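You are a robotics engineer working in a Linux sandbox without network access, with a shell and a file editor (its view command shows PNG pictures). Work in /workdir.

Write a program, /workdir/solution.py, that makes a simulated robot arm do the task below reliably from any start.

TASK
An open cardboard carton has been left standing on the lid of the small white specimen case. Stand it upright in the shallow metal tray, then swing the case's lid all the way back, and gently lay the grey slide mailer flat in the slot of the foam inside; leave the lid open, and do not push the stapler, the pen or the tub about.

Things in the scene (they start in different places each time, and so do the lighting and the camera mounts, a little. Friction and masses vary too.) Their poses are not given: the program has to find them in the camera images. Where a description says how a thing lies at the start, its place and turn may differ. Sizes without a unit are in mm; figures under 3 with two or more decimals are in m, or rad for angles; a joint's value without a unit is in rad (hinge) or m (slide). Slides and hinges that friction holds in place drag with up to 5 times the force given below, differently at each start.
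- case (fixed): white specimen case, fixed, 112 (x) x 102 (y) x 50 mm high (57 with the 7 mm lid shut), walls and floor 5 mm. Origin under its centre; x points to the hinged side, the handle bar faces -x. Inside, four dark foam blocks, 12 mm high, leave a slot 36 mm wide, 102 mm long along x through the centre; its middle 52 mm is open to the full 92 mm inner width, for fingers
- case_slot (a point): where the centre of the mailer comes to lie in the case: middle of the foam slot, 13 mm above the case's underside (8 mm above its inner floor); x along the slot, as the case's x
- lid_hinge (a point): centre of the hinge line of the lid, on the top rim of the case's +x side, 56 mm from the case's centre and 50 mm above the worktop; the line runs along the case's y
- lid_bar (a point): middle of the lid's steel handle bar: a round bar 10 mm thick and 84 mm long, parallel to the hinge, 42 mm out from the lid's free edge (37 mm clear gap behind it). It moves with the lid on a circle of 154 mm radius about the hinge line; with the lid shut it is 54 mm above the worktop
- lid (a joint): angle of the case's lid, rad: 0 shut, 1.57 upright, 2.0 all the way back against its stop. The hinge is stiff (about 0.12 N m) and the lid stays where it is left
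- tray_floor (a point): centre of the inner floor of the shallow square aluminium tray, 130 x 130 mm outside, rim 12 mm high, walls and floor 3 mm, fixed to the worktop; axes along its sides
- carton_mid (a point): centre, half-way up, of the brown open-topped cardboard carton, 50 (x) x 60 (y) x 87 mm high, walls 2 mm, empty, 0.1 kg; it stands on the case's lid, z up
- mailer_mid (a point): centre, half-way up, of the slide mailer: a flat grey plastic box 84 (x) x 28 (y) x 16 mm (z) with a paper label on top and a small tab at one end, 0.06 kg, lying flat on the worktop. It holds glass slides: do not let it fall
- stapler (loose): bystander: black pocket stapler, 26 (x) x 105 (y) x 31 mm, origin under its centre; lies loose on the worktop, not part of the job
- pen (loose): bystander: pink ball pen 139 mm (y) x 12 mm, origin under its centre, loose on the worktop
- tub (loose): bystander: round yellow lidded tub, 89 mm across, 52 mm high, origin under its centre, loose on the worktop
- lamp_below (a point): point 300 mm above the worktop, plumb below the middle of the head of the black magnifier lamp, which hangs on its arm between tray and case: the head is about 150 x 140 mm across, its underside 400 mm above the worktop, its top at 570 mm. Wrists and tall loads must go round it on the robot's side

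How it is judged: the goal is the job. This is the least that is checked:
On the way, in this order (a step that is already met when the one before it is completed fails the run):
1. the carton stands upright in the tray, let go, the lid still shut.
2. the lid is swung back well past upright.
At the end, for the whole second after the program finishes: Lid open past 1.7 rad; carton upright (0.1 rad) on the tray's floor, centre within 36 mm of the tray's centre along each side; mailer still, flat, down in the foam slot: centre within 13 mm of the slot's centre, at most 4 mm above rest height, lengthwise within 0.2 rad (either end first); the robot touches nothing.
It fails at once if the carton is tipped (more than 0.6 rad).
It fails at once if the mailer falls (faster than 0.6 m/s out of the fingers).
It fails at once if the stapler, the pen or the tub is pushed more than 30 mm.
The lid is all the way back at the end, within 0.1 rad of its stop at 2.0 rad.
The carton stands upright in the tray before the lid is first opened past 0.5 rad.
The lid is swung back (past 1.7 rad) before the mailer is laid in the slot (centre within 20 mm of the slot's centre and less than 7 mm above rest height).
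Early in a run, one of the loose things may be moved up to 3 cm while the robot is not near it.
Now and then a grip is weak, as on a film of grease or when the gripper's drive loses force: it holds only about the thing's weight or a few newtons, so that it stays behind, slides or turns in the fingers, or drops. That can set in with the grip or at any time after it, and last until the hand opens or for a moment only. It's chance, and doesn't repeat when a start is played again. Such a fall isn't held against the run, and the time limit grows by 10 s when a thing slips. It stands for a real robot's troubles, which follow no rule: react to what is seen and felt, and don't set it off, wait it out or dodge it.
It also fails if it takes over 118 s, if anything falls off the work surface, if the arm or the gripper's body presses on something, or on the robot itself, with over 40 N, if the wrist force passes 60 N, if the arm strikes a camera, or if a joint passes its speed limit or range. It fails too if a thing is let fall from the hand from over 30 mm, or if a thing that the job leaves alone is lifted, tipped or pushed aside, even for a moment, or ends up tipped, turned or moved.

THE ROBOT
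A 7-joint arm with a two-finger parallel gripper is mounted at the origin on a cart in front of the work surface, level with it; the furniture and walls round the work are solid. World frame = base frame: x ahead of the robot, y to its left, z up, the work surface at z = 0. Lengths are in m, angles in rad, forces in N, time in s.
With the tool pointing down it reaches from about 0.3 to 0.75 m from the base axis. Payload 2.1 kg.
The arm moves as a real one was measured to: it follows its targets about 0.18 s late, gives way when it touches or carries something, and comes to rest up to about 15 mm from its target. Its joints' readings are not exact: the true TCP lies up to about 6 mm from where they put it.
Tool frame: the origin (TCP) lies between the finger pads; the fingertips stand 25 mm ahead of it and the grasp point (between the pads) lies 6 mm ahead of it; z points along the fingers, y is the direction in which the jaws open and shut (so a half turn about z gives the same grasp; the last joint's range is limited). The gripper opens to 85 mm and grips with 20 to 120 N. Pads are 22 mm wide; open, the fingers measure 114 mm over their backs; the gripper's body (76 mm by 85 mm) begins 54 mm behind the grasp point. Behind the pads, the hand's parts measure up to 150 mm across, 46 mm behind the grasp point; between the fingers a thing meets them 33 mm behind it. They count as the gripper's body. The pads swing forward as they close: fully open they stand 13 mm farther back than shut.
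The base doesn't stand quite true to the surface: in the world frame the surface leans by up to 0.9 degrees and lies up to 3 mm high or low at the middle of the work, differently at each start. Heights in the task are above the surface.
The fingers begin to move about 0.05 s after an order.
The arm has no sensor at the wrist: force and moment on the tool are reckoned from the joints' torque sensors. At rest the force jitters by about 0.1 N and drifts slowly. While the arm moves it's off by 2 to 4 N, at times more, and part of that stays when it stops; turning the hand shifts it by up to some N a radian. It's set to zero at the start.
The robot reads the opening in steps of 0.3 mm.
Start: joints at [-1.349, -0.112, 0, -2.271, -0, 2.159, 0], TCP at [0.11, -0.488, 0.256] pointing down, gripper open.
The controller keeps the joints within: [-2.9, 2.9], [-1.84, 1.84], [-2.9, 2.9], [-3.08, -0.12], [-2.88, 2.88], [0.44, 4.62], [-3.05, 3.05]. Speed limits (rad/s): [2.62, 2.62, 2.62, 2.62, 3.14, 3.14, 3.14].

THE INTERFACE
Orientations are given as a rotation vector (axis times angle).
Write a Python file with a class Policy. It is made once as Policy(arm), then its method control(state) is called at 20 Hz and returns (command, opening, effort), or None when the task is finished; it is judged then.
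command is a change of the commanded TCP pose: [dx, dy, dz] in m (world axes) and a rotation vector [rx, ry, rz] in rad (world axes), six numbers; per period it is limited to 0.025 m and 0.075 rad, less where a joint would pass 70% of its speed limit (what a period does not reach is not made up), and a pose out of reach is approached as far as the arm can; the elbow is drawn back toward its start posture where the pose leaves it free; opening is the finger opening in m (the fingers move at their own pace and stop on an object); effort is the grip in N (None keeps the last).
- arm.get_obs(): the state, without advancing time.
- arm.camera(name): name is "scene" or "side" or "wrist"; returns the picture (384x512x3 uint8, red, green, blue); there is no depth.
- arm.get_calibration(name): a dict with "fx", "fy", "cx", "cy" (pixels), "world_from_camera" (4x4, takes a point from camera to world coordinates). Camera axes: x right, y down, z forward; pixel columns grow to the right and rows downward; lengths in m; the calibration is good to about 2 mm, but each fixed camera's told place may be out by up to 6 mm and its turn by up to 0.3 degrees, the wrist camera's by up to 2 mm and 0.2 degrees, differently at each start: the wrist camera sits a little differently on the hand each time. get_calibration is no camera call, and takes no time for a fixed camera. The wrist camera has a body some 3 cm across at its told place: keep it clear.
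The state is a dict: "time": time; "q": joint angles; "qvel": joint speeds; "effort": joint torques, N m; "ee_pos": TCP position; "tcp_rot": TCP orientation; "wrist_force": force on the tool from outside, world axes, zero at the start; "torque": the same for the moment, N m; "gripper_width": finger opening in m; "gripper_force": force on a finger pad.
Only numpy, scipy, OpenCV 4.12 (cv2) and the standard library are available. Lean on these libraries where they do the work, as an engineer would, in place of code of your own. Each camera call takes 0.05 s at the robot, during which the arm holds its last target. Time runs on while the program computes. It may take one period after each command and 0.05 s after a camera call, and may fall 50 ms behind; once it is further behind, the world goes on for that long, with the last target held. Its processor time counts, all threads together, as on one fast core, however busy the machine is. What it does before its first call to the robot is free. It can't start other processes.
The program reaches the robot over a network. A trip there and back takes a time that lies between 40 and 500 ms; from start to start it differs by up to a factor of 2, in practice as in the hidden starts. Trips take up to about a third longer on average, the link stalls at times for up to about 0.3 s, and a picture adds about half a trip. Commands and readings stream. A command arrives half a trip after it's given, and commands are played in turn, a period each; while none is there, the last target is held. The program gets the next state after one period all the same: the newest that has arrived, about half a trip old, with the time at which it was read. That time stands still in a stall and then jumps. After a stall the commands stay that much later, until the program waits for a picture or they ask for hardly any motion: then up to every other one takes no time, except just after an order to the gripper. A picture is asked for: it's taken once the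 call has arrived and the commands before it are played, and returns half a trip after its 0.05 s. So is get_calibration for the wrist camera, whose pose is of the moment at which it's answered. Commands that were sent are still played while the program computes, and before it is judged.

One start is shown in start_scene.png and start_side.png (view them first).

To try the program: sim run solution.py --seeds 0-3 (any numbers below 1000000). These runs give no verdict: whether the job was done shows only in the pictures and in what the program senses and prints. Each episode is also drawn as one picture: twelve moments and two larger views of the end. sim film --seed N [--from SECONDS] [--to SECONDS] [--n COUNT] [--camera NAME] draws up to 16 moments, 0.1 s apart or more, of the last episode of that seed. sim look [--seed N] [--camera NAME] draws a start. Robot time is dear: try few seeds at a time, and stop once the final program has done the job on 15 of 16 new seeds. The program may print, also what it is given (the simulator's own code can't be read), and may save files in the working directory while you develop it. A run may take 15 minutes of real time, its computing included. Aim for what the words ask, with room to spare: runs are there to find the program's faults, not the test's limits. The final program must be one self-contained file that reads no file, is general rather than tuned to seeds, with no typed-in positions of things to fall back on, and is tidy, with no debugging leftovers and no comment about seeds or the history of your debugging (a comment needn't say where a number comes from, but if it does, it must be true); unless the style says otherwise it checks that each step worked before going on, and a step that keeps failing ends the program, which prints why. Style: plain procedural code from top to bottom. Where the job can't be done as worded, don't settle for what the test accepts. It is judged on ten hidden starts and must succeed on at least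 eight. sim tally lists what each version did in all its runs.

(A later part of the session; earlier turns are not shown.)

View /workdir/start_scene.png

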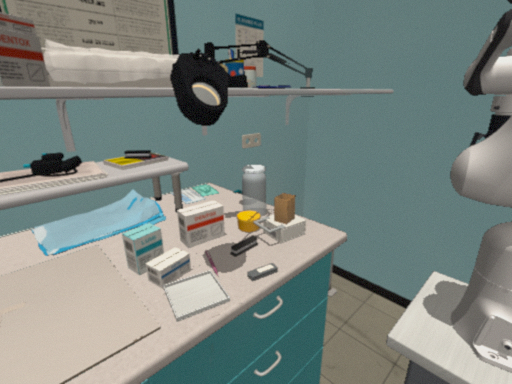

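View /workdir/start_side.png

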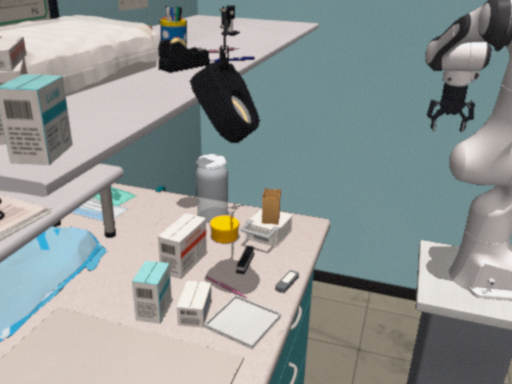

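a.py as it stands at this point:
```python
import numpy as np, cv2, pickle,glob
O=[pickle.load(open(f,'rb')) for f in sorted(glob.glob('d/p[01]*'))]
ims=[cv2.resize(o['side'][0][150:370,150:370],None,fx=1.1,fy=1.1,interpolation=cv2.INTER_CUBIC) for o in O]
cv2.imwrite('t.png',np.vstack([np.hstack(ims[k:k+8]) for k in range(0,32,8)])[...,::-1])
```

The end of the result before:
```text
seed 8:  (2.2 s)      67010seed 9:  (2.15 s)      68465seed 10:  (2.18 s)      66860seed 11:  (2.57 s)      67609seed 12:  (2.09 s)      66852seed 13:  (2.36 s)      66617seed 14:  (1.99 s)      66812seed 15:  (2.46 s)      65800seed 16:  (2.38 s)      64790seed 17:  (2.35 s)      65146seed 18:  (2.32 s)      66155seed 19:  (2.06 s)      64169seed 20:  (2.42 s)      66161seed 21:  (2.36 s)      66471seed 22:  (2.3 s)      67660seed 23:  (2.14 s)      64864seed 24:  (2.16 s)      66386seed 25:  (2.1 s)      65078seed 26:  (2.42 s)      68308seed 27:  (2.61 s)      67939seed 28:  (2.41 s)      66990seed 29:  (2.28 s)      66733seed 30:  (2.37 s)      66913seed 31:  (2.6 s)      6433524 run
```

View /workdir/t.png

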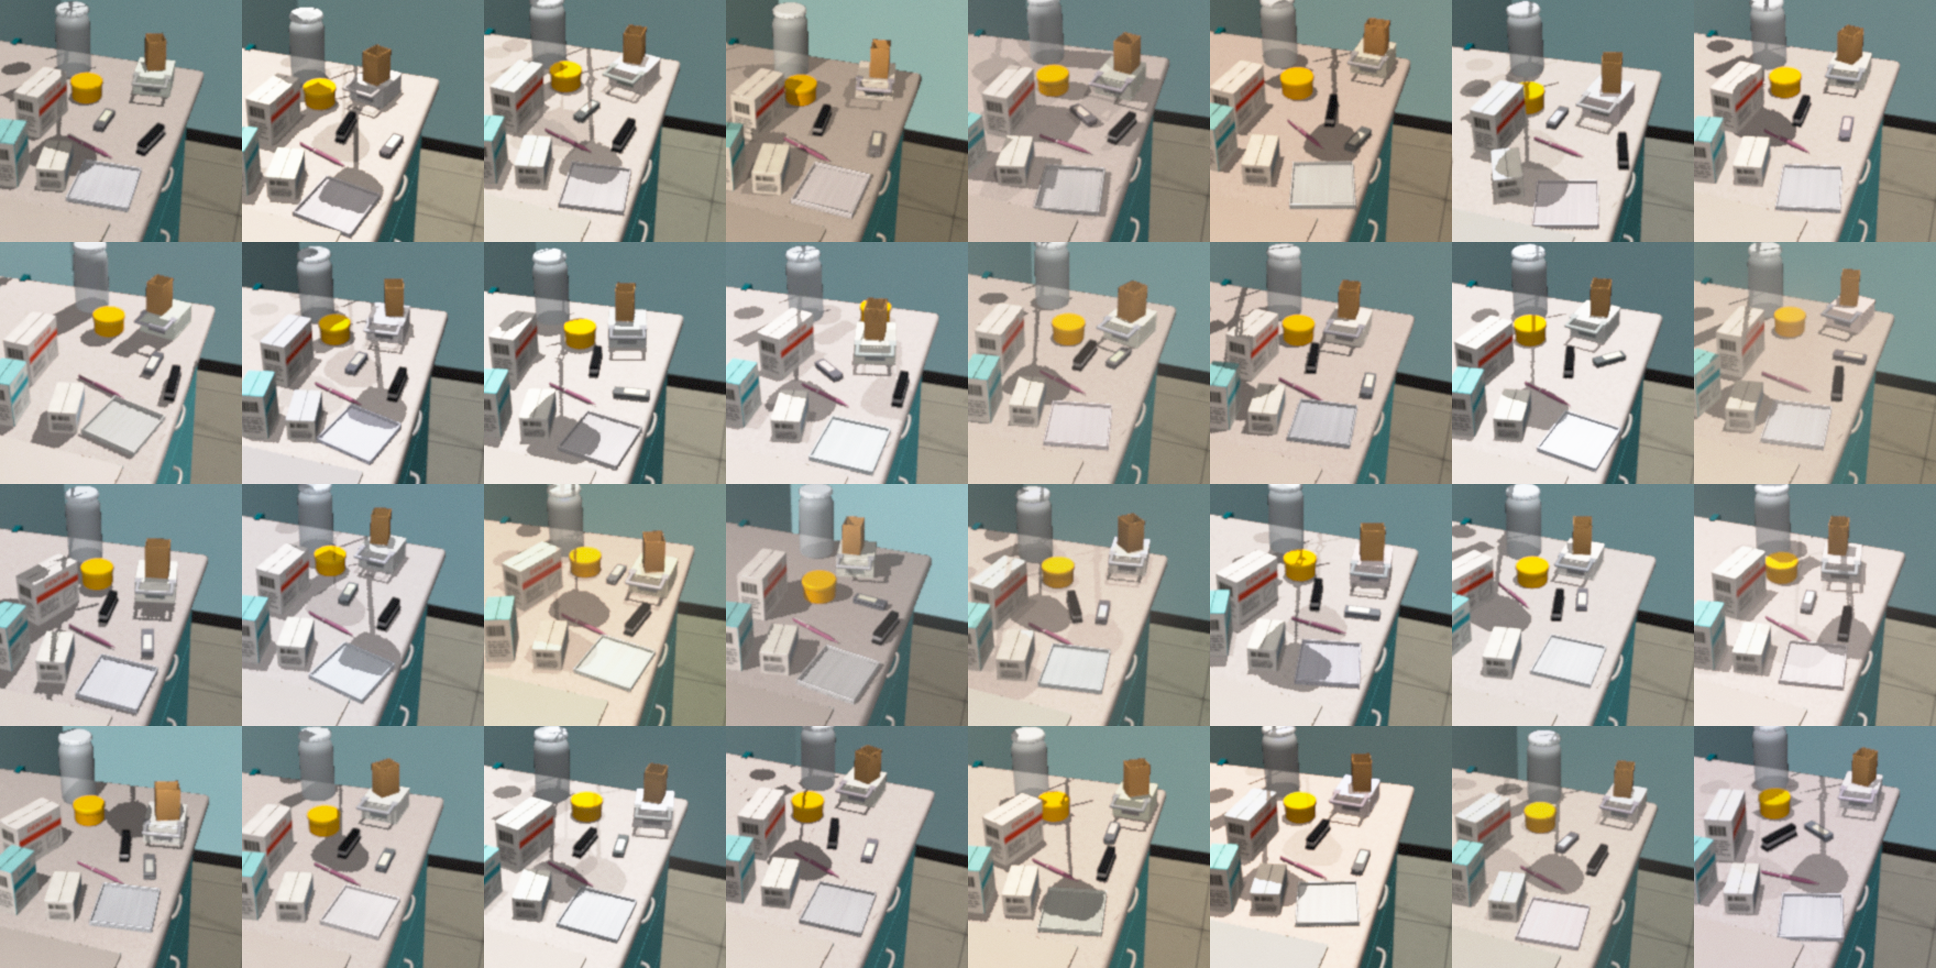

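```bash
cd /workdir; cat > a.py <<'E'
import numpy as np, cv2, pickle,glob
O=[pickle.load(open(f,'rb')) for f in sorted(glob.glob('d/p1*'))]
def back(v,u,z):
    im,c=v;W=c['world_from_camera'];d=W[:3,:3]@[(u[0]-c['cx'])/c['fx'],(u[1]-c['cy'])/c['fy'],1]
    return W[:3,3]+d*(z-W[2,3])/d[2]
def rect(v,c0,yaw,z,h=0.06,n=600):
    im,cal=v; a=np.linspace(-h,h,n+1)[:-1]; X,Y=np.meshgrid(a,-a)
    P=np.stack([c0[0]+X*np.cos(yaw)-Y*np.sin(yaw),c0[1]+X*np.sin(yaw)+Y*np.cos(yaw),0*X+z],-1)
    T=cal['world_from_camera']; C=(P-T[:3,3])@T[:3,:3]
    o=cv2.remap(im,(cal['fx']*C[...,0]/C[...,2]+cal['cx']).astype('f4'),(cal['fy']*C[...,1]/C[...,2]+cal['cy']).astype('f4'),cv2.INTER_CUBIC)
    for k in np.arange(-h,h,0.01):
        i=int(round((k+h)/2/h*n)); cv2.line(o,(i,0),(i,8),(255,0,0)); cv2.line(o,(0,i),(8,i),(255,0,0))
    return o
out=[]
for k,a,b in [(0,(371,45),(382,133)),(1,(362,111),(353,193)),(3,(383,99),(380,179))]:
    v=O[k]['w1'];A,B=back(v,a,.016),back(v,b,.016); out.append(rect(v,(A+B)/2,np.arctan2(*(B-A)[1::-1]),.016))
o2=[]
for k,w,a,b in [(0,'w0',(262,24),(349,13)),(1,'w0',(340,129),(419,136)),(3,'w0',(372,151),(453,153))]:
    v=O[k][w];A,B=back(v,a,.054),back(v,b,.054); y=np.arctan2(*(B-A)[1::-1])-np.pi/2;print(np.linalg.norm(A-B),(A+B)/2,y); o2.append(rect(v,(A+B)/2+0.08*np.array([np.cos(y),np.sin(y),0]),y,.056,0.1))
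cv2.imwrite('t.png',np.vstack([np.hstack(out),np.hstack(o2)])[...,::-1])
E
python3 a.py
```

View /workdir/t.png

```text
0.0832864649214284 [0.50972239 0.13393012 0.054     ] -1.4493085141158
0.08480196353652807 [0.59486302 0.02814668 0.054     ] -1.6458464562737416
0.08764223890794025 [0.63301188 0.0080806  0.054     ] -1.5847576553677318
```

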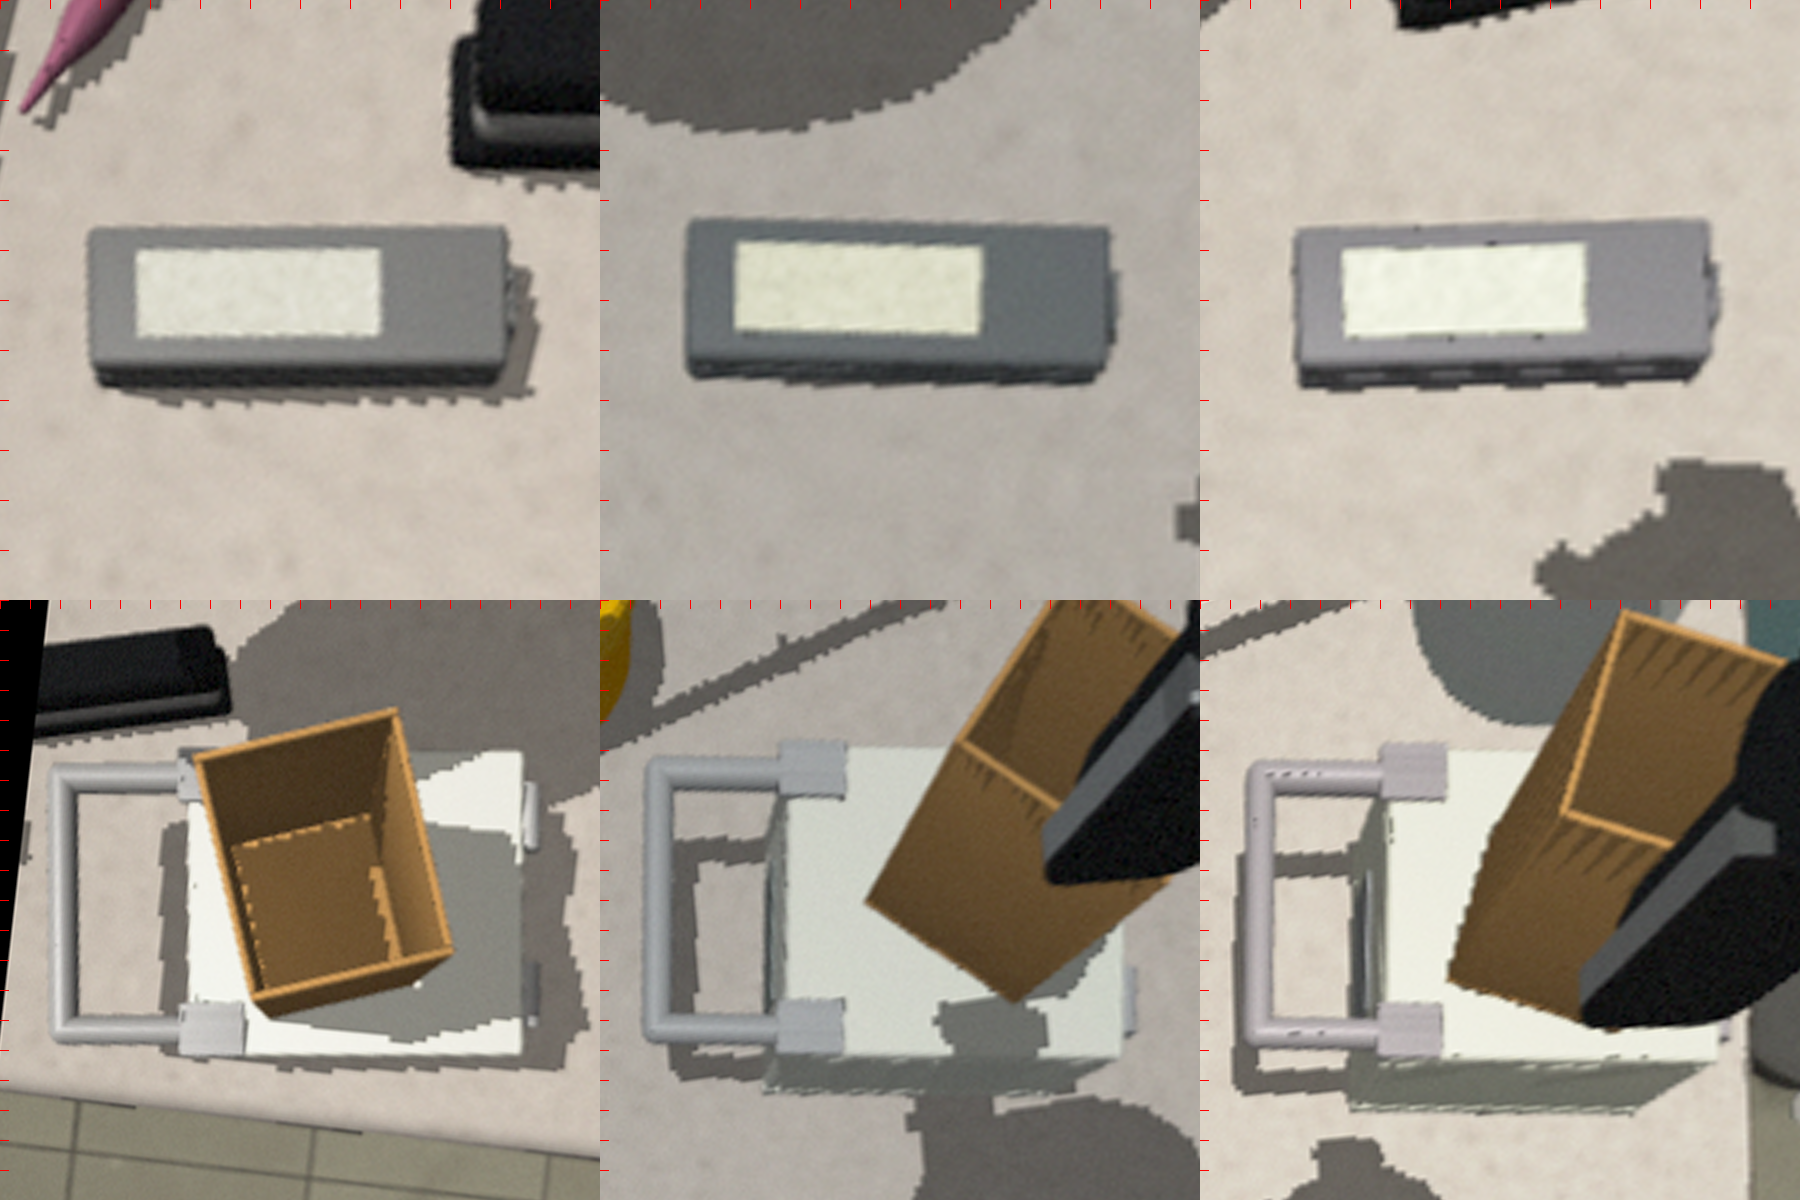

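```bash
cd /workdir; cat > vision.py <<'E'
from collections import namedtuple
from itertools import product
from types import SimpleNamespace

import cv2
import numpy as np
from scipy import ndimage
from scipy.optimize import least_squares
from scipy.spatial.transform import Rotation

cv2.setNumThreads(1)

# ---------------------------------------------------------------- shapes (m)

CARTON_SIZE = np.array([0.050, 0.060, 0.087])
MAILER_SIZE = np.array([0.084, 0.028, 0.016])
HINGE = np.array([0.056, 0.0, 0.050])       # in the case's frame
BAR = np.array([-0.154, 0.0, 0.004])        # in the lid's frame, whose origin is HINGE
LID_TOP = 0.057
LID_STOP = 2.0
FLOOR_OF_CASE = 0.005
FLOOR_OF_TRAY = 0.003

# A straight edge at height z, lying at coordinate `at` on `axis` (0: x, 1: y) and running from
# lo to hi along the other axis. sign: +1 brighter towards +axis, -1 darker, 0 either.
# radius: signed radius of the round bar whose outline it is, about the line given.
Edge = namedtuple("Edge", "axis at lo hi z sign radius", defaults=(0, 0.0))


def rectangle(x0, x1, y0, y1, z, inside=0):
    """Four edges; inside is +1 where the rectangle is brighter than its surround."""
    return [Edge(0, x0, y0, y1, z, inside), Edge(0, x1, y0, y1, z, -inside),
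            Edge(1, y0, x0, x1, z, inside), Edge(1, y1, x0, x1, z, -inside)]


TRAY_EDGES = rectangle(-0.063, 0.063, -0.063, 0.063, 0.008)
LABEL_EDGES = rectangle(-0.0325, 0.0165, -0.009, 0.009, 0.016, +1)
MAILER_EDGES = LABEL_EDGES + rectangle(-0.042, 0.042, -0.014, 0.014, 0.015)
HANDLE_EDGES = ([Edge(0, BAR[0], -0.036, 0.036, BAR[2], 0, r) for r in (-0.005, 0.005)]
                + [Edge(1, y, -0.148, -0.117, BAR[2], 0, r)
                   for y in (-0.042, 0.042) for r in (-0.005, 0.005)])
LID_EDGES = HANDLE_EDGES + [Edge(0, -0.112, -0.032, 0.032, 0.007), Edge(0, 0.0, -0.05, 0.05, 0.007),
                            Edge(1, -0.051, -0.092, 0.0, 0.007), Edge(1, 0.051, -0.092, 0.0, 0.007)]
FOAM_EDGES = [edge for sx, sy in product((-1, 1), repeat=2) for edge in (
    Edge(0, sx * 0.026, *sorted((sy * 0.019, sy * 0.044)), 0.017, -sx),
    Edge(1, sy * 0.018, *sorted((sx * 0.027, sx * 0.049)), 0.017, -sy))]
CASE_EDGES = (FOAM_EDGES + rectangle(-0.051, 0.051, -0.046, 0.046, 0.050)
              + rectangle(-0.056, 0.056, -0.051, 0.051, 0.050))

# ---------------------------------------------------------------- geometry
# A pose is [x, y, z, yaw, pitch, roll]. A thing's origin is under its centre, the lid's is on
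# the hinge line, so that the lid's pitch is its opening angle.


def wrap(angle, period=2 * np.pi):
    return (angle + period / 2) % period - period / 2


def turn_of(pose):
    return Rotation.from_euler("ZYX", pose[3:])


def to_world(pose, points):
    return turn_of(pose).apply(points) + pose[:3]


def flat_pose(position, yaw):
    return np.r_[position, yaw, 0.0, 0.0]


def project(view, points):
    seen = (points - view.position) @ view.axes
    return seen[..., :2] / seen[..., 2:] * view.focal + view.centre


def triangulate(views, pixels):
    """The point nearest to the rays through the pixels, and how far the rays miss it."""
    across = []
    for view, pixel in zip(views, pixels):
        ray = view.axes @ np.r_[(pixel - view.centre) / view.focal, 1.0]
        across.append(np.eye(3) - np.outer(ray, ray) / (ray @ ray))
    a, b = np.vstack(across), np.concatenate([m @ v.position for m, v in zip(across, views)])
    point = np.linalg.lstsq(a, b, rcond=None)[0]
    return point, np.linalg.norm(a @ point - b)


# ---------------------------------------------------------------- vision


def make_view(image, calibration):
    """A picture with its camera. `clear` marks the pixels that the hand does not hide."""
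    frame = np.asarray(calibration["world_from_camera"])
    grey = cv2.cvtColor(image, cv2.COLOR_RGB2GRAY).astype(np.float32)
    return SimpleNamespace(
        image=image, shade=np.log(cv2.GaussianBlur(grey, (0, 0), 0.6) + 20),
        clear=np.ones(grey.shape, np.uint8), position=frame[:3, 3], axes=frame[:3, :3],
        focal=np.array([calibration["fx"], calibration["fy"]]),
        centre=np.array([calibration["cx"], calibration["cy"]]))


def sample(picture, pixels):
    return ndimage.map_coordinates(picture, [pixels[..., 1], pixels[..., 0]], order=1, output=float)


def search_plane(views, edges, centre, reach, cell, yaws):
    """Best match of a flat-lying edge model within `reach` of `centre`: (pose, score 0 to 1)."""
    height = centre[2] + np.mean([e.z for e in edges])
    inner = int(reach / cell)
    half = inner + int(max(max(abs(e.at + e.radius), abs(e.lo), abs(e.hi)) for e in edges) / cell) + 2
    size = (2 * half + 1,) * 2
    outside = np.hypot(*np.mgrid[-inner:inner + 1, -inner:inner + 1]) > inner
    best_pose, best_score = None, -1.0
    for yaw in yaws:
        plane = flat_pose([centre[0], centre[1], height], yaw)
        corners = np.array([[-1, -1, 0], [1, -1, 0], [1, 1, 0], [-1, 1, 0]]) * inner
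        score = np.zeros(outside.shape, np.float32)
        for view in views:
            warp = cv2.getPerspectiveTransform(np.float32(corners[:, :2] + half),
                                               np.float32(project(view, to_world(plane, corners * cell))))
            plan = cv2.warpPerspective(view.shade, warp, size, flags=cv2.INTER_LINEAR | cv2.WARP_INVERSE_MAP,
                                       borderMode=cv2.BORDER_REPLICATE)
            clear = cv2.warpPerspective(view.clear, warp, size, flags=cv2.INTER_NEAREST | cv2.WARP_INVERSE_MAP)
            slope = [cv2.Sobel(plan, -1, 1 - axis, axis, scale=0.25) for axis in (0, 1)]
            # Saturating response, so that faint straight edges count as much as dark shadows.
            response = [clear * slope[a] * abs(slope[a]) / (slope[a] ** 2 + 3 * slope[1 - a] ** 2 + 0.06 ** 2)
                        for a in (0, 1)]
            for e in edges:
                shift = np.roll([(e.at + e.radius) / cell, (e.lo + e.hi) / 2 / cell], e.axis).round().astype(int)
                length = int((e.hi - e.lo) / cell) | 1
                along = e.sign * response[e.axis] if e.sign else abs(response[e.axis])
                along = cv2.blur(along, (length, 1) if e.axis else (1, length))
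                along = cv2.dilate(along, np.ones((3, 1) if e.axis else (1, 3)))
                col, row = half + shift
                score += np.sqrt(np.maximum(along[row - inner:row + inner + 1, col - inner:col + inner + 1], 0))
        score[outside] = 0
        score = cv2.GaussianBlur(score, (3, 3), 0) / (len(views) * len(edges))
        _, top, _, (col, row) = cv2.minMaxLoc(score)
        if top > best_score:
            position = to_world(plane, [(col - inner) * cell, (row - inner) * cell, centre[2] - height])
            best_pose, best_score = flat_pose(position, yaw), top
    return best_pose, best_score


def edge_points(edges):
    """Points 2 mm apart on the edges, with their directions, normals, signs and radii."""
    rows = []
    for e in edges:
        normal, tangent = np.eye(3)[e.axis], np.eye(3)[1 - e.axis]
        for s in np.arange(e.lo + 0.002, e.hi - 0.001, 0.002):
            rows.append(np.r_[e.at * normal + s * tangent + [0, 0, e.z], tangent, normal, e.sign, e.radius])
    return np.split(np.array(rows), [3, 6, 9, 10], axis=1)


def edge_profiles(view, model, pose, span):
    """Edge strength across each visible model point, up to `span` pixels to either side."""
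    points, tangents, normals, signs, radii = model
    turn = turn_of(pose)
    world, along = turn.apply(points) + pose[:3], turn.apply(tangents)
    sideways = np.cross(along, world - view.position)
    sideways /= np.linalg.norm(sideways, axis=1, keepdims=True)
    sideways *= np.sign(np.sum(sideways * turn.apply(normals), axis=1, keepdims=True))
    world += radii * sideways
    pixels = project(view, world)
    run = project(view, world + 0.001 * along) - pixels
    run /= np.linalg.norm(run, axis=1, keepdims=True)
    across = run[:, ::-1] * [1, -1]
    across *= np.sign(np.sum(across * (project(view, world + 0.001 * sideways) - pixels), axis=1, keepdims=True))
    offsets = np.arange(-span - 0.75, span + 0.76, 0.25)
    line = pixels[:, None] + offsets[None, :, None] * across[:, None]
    shade = np.mean([sample(view.shade, line + k * run[:, None]) for k in (-1, 0, 1)], axis=0)
    step = shade[:, 6:] - shade[:, :-6]
    strength = np.where(signs == 0, abs(step), signs * step)
    seen = sample(view.clear, line[:, [0, -1]]).min(axis=1) > 0.99
    return SimpleNamespace(local=turn.inv().apply(world - pose[:3])[seen], pixels=pixels[seen],
                           across=across[seen], strength=strength[seen], offsets=offsets[3:-3])


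def fit_edges(views, edges, guess, spread, spans=(5, 3, 2, 1.5)):
    """Pull a pose onto the edges in the views; `spread` is how far each figure of the guess may
    be out. Returns the pose and the share of the visible model that lies on an edge."""
    model, pose = edge_points(edges), np.array(guess, float)
    for span in spans:
        matches = []
        for view in views:
            p = edge_profiles(view, model, pose, span)
            peaks = (p.strength == ndimage.maximum_filter1d(p.strength, 3, axis=1)) & (p.strength > 0.025)
            peaks[:, [0, -1]] = False
            merit = peaks * p.strength / (abs(p.strength) + 0.1) * np.exp(-(p.offsets / span) ** 2)
            found = merit.max(axis=1) > 0
            target = p.pixels + p.offsets[merit.argmax(axis=1), None] * p.across
            matches.append((view, p.local[found], target[found], p.across[found], len(found)))

        def misses(trial):
            return np.concatenate([np.sum((project(view, to_world(trial, local)) - target) * across, axis=1)
                                   for view, local, target, across, _ in matches])

        def residuals(scaled):
            miss = misses(guess + scaled * spread)
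            return np.r_[np.sign(miss) * np.sqrt(np.log1p((miss / (0.25 * span)) ** 2)), 2 * scaled]

        if sum(len(m[1]) for m in matches) < 15:
            return pose, 0.0
        pose = guess + spread * least_squares(residuals, (pose - guess) / spread, method="lm", max_nfev=60).x
    return pose, np.sum(abs(misses(pose)) < 0.8) / sum(m[4] for m in matches)


def find_lamp(views):
    """Centre of the lamp's head: the fattest black shape in the upper half of both pictures."""
    pixels = []
    for view in views:
        dark = ndimage.binary_fill_holes(cv2.blur(view.image, (3, 3)).max(axis=2) < 55)
        depth = cv2.distanceTransform(np.uint8(dark), cv2.DIST_L2, 5)[:len(dark) // 2]
        pixels.append(np.argwhere(depth >= 0.85 * depth.max()).mean(axis=0)[::-1])
    return triangulate(views, pixels)


def brown_blobs(view):
    """Outlines (pixels) of the cardboard-coloured patches, largest first."""
    hsv = cv2.cvtColor(cv2.GaussianBlur(view.image, (0, 0), 0.7), cv2.COLOR_RGB2HSV)
    mask = cv2.inRange(hsv, (9, 95, 30), (19, 205, 255)) * view.clear
    mask = cv2.morphologyEx(mask, cv2.MORPH_OPEN, np.ones((5, 5)))
    outlines = cv2.findContours(mask, cv2.RETR_EXTERNAL, cv2.CHAIN_APPROX_NONE)[0]
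    return [c[:, 0] for c in sorted(outlines, key=cv2.contourArea, reverse=True)[:4] if cv2.contourArea(c) > 80]
E
cat > a.py <<'E'
from vision import *
import pickle,glob,time
np.set_printoptions(precision=3,suppress=True,linewidth=170)
def draw(im,v,edges,pose,col=(255,0,0),s=1):
    for p in project(v,to_world(pose,edge_points(edges)[0])): 
        cv2.circle(im,tuple(((p+.5)*s).astype(int).tolist()),0,col,-1)
if __name__=='__main__':
  fs=sorted(glob.glob('d/p[01]*'));ims=[]
  for f in fs:
    o=pickle.load(open(f,'rb'));V=[make_view(*o[c]) for c in('scene','side')]
    lamp,m=find_lamp(V)
    B=[brown_blobs(v) for v in V]
    c=[triangulate(V,[a.mean(0),b.mean(0)]) for a,b in product(*B)]
    t=time.process_time()
    tray,s=search_plane(V,TRAY_EDGES,np.array([.55,.2,0]),.35,.004,np.arange(0,np.pi/2,.09))
    t1=time.process_time()
    ma,s2=search_plane(V,MAILER_EDGES,np.array([.55,.15,0]),.2,.003,np.arange(0,2*np.pi,.15))
    t2=time.process_time()
    print(f[2:10],lamp,'%.3f'%m,[(x.round(3).tolist(),round(float(y),3)) for x,y in c],tray[[0,1,3]],'%.2f'%s,ma[[0,1,3]],'%.2f'%s2,'%.2f %.2f'%(t1-t,t2-t1))
    im=o['side'][0].copy(); draw(im,V[1],TRAY_EDGES,tray);draw(im,V[1],MAILER_EDGES[4:],ma,(0,255,0)); cv2.drawContours(im,B[1],-1,(0,0,255))
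    ims.append(im[140:370,140:380])
  cv2.imwrite('t.png',np.vstack([np.hstack(ims[k:k+8]) for k in range(0,32,8)])[...,::-1])
E
python3 a.py
```

View /workdir/t.png

```text
p0_64169 [0.627 0.262 0.492] 0.000 [([0.565, -0.085, 0.089], 0.001)] [0.541 0.392 0.09 ] 0.86 [0.626 0.163 1.5  ] 0.74 0.24 0.51
p0_64335 [0.616 0.269 0.497] 0.000 [([0.57, -0.017, 0.109], 0.0), ([0.499, 0.215, 0.185], 0.058)] [0.523 0.421 1.44 ] 0.87 [0.474 0.185 1.5  ] 0.79 0.22 0.52
p0_64790 [0.633 0.268 0.493] 0.005 [([0.549, -0.066, 0.102], 0.007)] [0.507 0.405 0.09 ] 0.90 [0.543 0.049 6.   ] 0.71 0.24 0.43
p0_64864 [0.625 0.264 0.493] 0.003 [([0.534, -0.058, 0.097], 0.001)] [0.513 0.378 1.53 ] 0.90 [0.471 0.198 1.65 ] 0.78 0.11 0.27
p0_65078 [0.645 0.265 0.487] 0.001 [([0.521, -0.026, 0.092], 0.001)] [0.527 0.415 0.18 ] 0.88 [0.466 0.09  0.   ] 0.75 0.16 0.44
p0_65146 [0.623 0.27  0.499] 0.006 [([0.515, -0.094, 0.11], 0.005)] [0.512 0.397 0.27 ] 0.88 [0.484 0.242 1.35 ] 0.75 0.28 0.61
p0_65800 [0.62  0.252 0.486] 0.002 [([0.53, 0.02, 0.092], 0.001)] [0.529 0.41  0.27 ] 0.86 [0.639 0.126 4.65 ] 0.76 0.25 0.52
p0_66155 [0.625 0.259 0.49 ] 0.001 [([0.558, -0.077, 0.093], 0.002), ([0.471, 0.245, 0.209], 0.071)] [0.514 0.406 0.27 ] 0.87 [0.496 0.191 1.65 ] 0.77 0.25 0.51
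p0_66161 [0.634 0.264 0.495] 0.005 [([0.571, -0.055, 0.096], 0.0)] [0.532 0.376 1.35 ] 0.93 [0.531 0.142 4.65 ] 0.80 0.25 0.53
p0_66386 [0.628 0.266 0.495] 0.006 [([0.566, -0.055, 0.1], 0.005)] [0.535 0.39  1.26 ] 0.87 [0.616 0.145 1.5  ] 0.72 0.24 0.55
p0_66471 [0.621 0.276 0.494] 0.008 [([0.563, -0.02, 0.113], 0.007)] [0.508 0.403 1.44 ] 0.88 [0.485 0.237 0.15 ] 0.73 0.25 0.42
p0_66617 [0.621 0.263 0.495] 0.002 [([0.553, 0.064, 0.104], 0.0)] [0.515 0.41  1.53 ] 0.95 [0.64  0.176 2.55 ] 0.78 0.20 0.42
p0_66733 [0.635 0.275 0.488] 0.007 [([0.524, 0.007, 0.102], 0.01), ([0.763, -0.251, -0.125], 0.112)] [0.533 0.404 0.18 ] 0.82 [0.52  0.141 4.5  ] 0.68 0.27 0.49
p0_66812 [0.627 0.27  0.49 ] 0.001 [([0.602, -0.038, 0.095], 0.0), ([0.533, 0.201, 0.165], 0.068)] [0.534 0.376 0.18 ] 0.90 [0.479 0.211 1.65 ] 0.80 0.16 0.40
p0_66852 [0.624 0.268 0.493] 0.003 [([0.59, -0.063, 0.099], 0.002)] [0.503 0.396 1.44 ] 0.94 [0.522 0.092 0.75 ] 0.81 0.22 0.44
p0_66860 [0.662 0.248 0.493] 0.007 [([0.558, -0.116, 0.096], 0.006), ([0.742, -0.274, -0.07], 0.137), ([0.484, 0.195, 0.193], 0.07), ([0.695, 0.004, -0.001], 0.004)] [0.537 0.385 0.18 ] 0.84 [0.496 0.099 0.   ] 0.74 0.22 0.45
p0_66913 [0.635 0.271 0.492] 0.000 [([0.53, 0.038, 0.098], 0.0)] [0.518 0.401 1.53 ] 0.95 [0.492 0.262 4.95 ] 0.87 0.24 0.48
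p0_66990 [0.616 0.265 0.491] 0.000 [([0.604, -0.079, 0.096], 0.002)] [0.51  0.422 1.35 ] 0.82 [0.619 0.146 1.65 ] 0.77 0.25 0.57
p0_67010 [0.619 0.272 0.495] 0.003 [([0.499, 0.067, 0.114], 0.003), ([0.78, -0.245, -0.119], 0.052)] [0.511 0.373 1.35 ] 0.90 [0.508 0.132 0.   ] 0.75 0.29 0.60
p0_67609 [0.665 0.24  0.507] 0.025 [([0.652, -0.071, 0.086], 0.001), ([0.655, 0.003, 0.028], 0.125)] [0.515 0.39  1.44 ] 0.84 [0.528 0.123 3.   ] 0.70 0.26 0.45
p0_67660 [0.631 0.268 0.486] 0.001 [([0.528, -0.116, 0.093], 0.002), ([0.746, -0.304, -0.103], 0.156), ([0.441, 0.25, 0.218], 0.079), ([0.69, 0.032, -0.006], 0.001)] [0.522 0.374 0.09 ] 0.91 [0.524 0.156 4.95 ] 0.77 0.29 0.52
p0_67939 [0.616 0.272 0.494] 0.003 [([0.517, 0.017, 0.108], 0.001)] [0.514 0.377 0.27 ] 0.85 [0.496 0.184 3.3  ] 0.79 0.22 0.56
p0_68308 [0.631 0.279 0.485] 0.002 [([0.619, -0.045, 0.097], 0.005)] [0.514 0.348 0.   ] 0.91 [0.556 0.136 1.8  ] 0.78 0.28 0.49
p0_68465 [0.633 0.271 0.485] 0.010 [([0.602, -0.046, 0.088], 0.007), ([0.758, -0.15, -0.051], 0.128)] [0.522 0.378 0.18 ] 0.87 [0.606 0.175 1.8  ] 0.65 0.25 0.52
p1_64493 [0.642 0.26  0.487] 0.002 [([0.518, 0.04, 0.085], 0.001)] [0.527 0.371 0.09 ] 0.80 [0.516 0.216 4.95 ] 0.67 0.31 0.51
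p1_64622 [0.63  0.257 0.49 ] 0.007 [([0.582, -0.088, 0.092], 0.006)] [0.515 0.366 1.44 ] 0.89 [0.51  0.177 4.65 ] 0.80 0.28 0.57
p1_65121 [0.614 0.264 0.489] 0.002 [([0.514, -0.084, 0.092], 0.005)] [0.513 0.374 1.53 ] 0.93 [0.541 0.119 4.8  ] 0.78 0.27 0.50
p1_65943 [0.629 0.272 0.493] 0.004 [([0.609, -0.086, 0.105], 0.004)] [0.52  0.394 0.09 ] 0.94 [0.521 0.175 4.8  ] 0.84 0.26 0.48
p1_66881 [0.628 0.265 0.49 ] 0.003 [([0.495, -0.048, 0.104], 0.004)] [0.53 0.4  0.18] 0.86 [0.528 0.088 1.65 ] 0.78 0.25 0.53
p1_67181 [0.617 0.266 0.493] 0.001 [([0.555, -0.036, 0.105], 0.001)] [0.531 0.373 0.27 ] 0.87 [0.496 0.218 1.65 ] 0.79 0.25 0.58
p1_67350 [0.632 0.274 0.493] 0.004 [([0.527, -0.116, 0.104], 0.005), ([0.76, -0.307, -0.103], 0.183)] [0.536 0.404 0.09 ] 0.93 [0.615 0.111 4.5  ] 0.80 0.24 0.53
p1_67666 [0.632 0.275 0.499] 0.001 [([0.519, -0.083, 0.113], 0.001)] [0.512 0.414 0.27 ] 0.91 [0.506 0.003 3.15 ] 0.75 0.26 0.53
```

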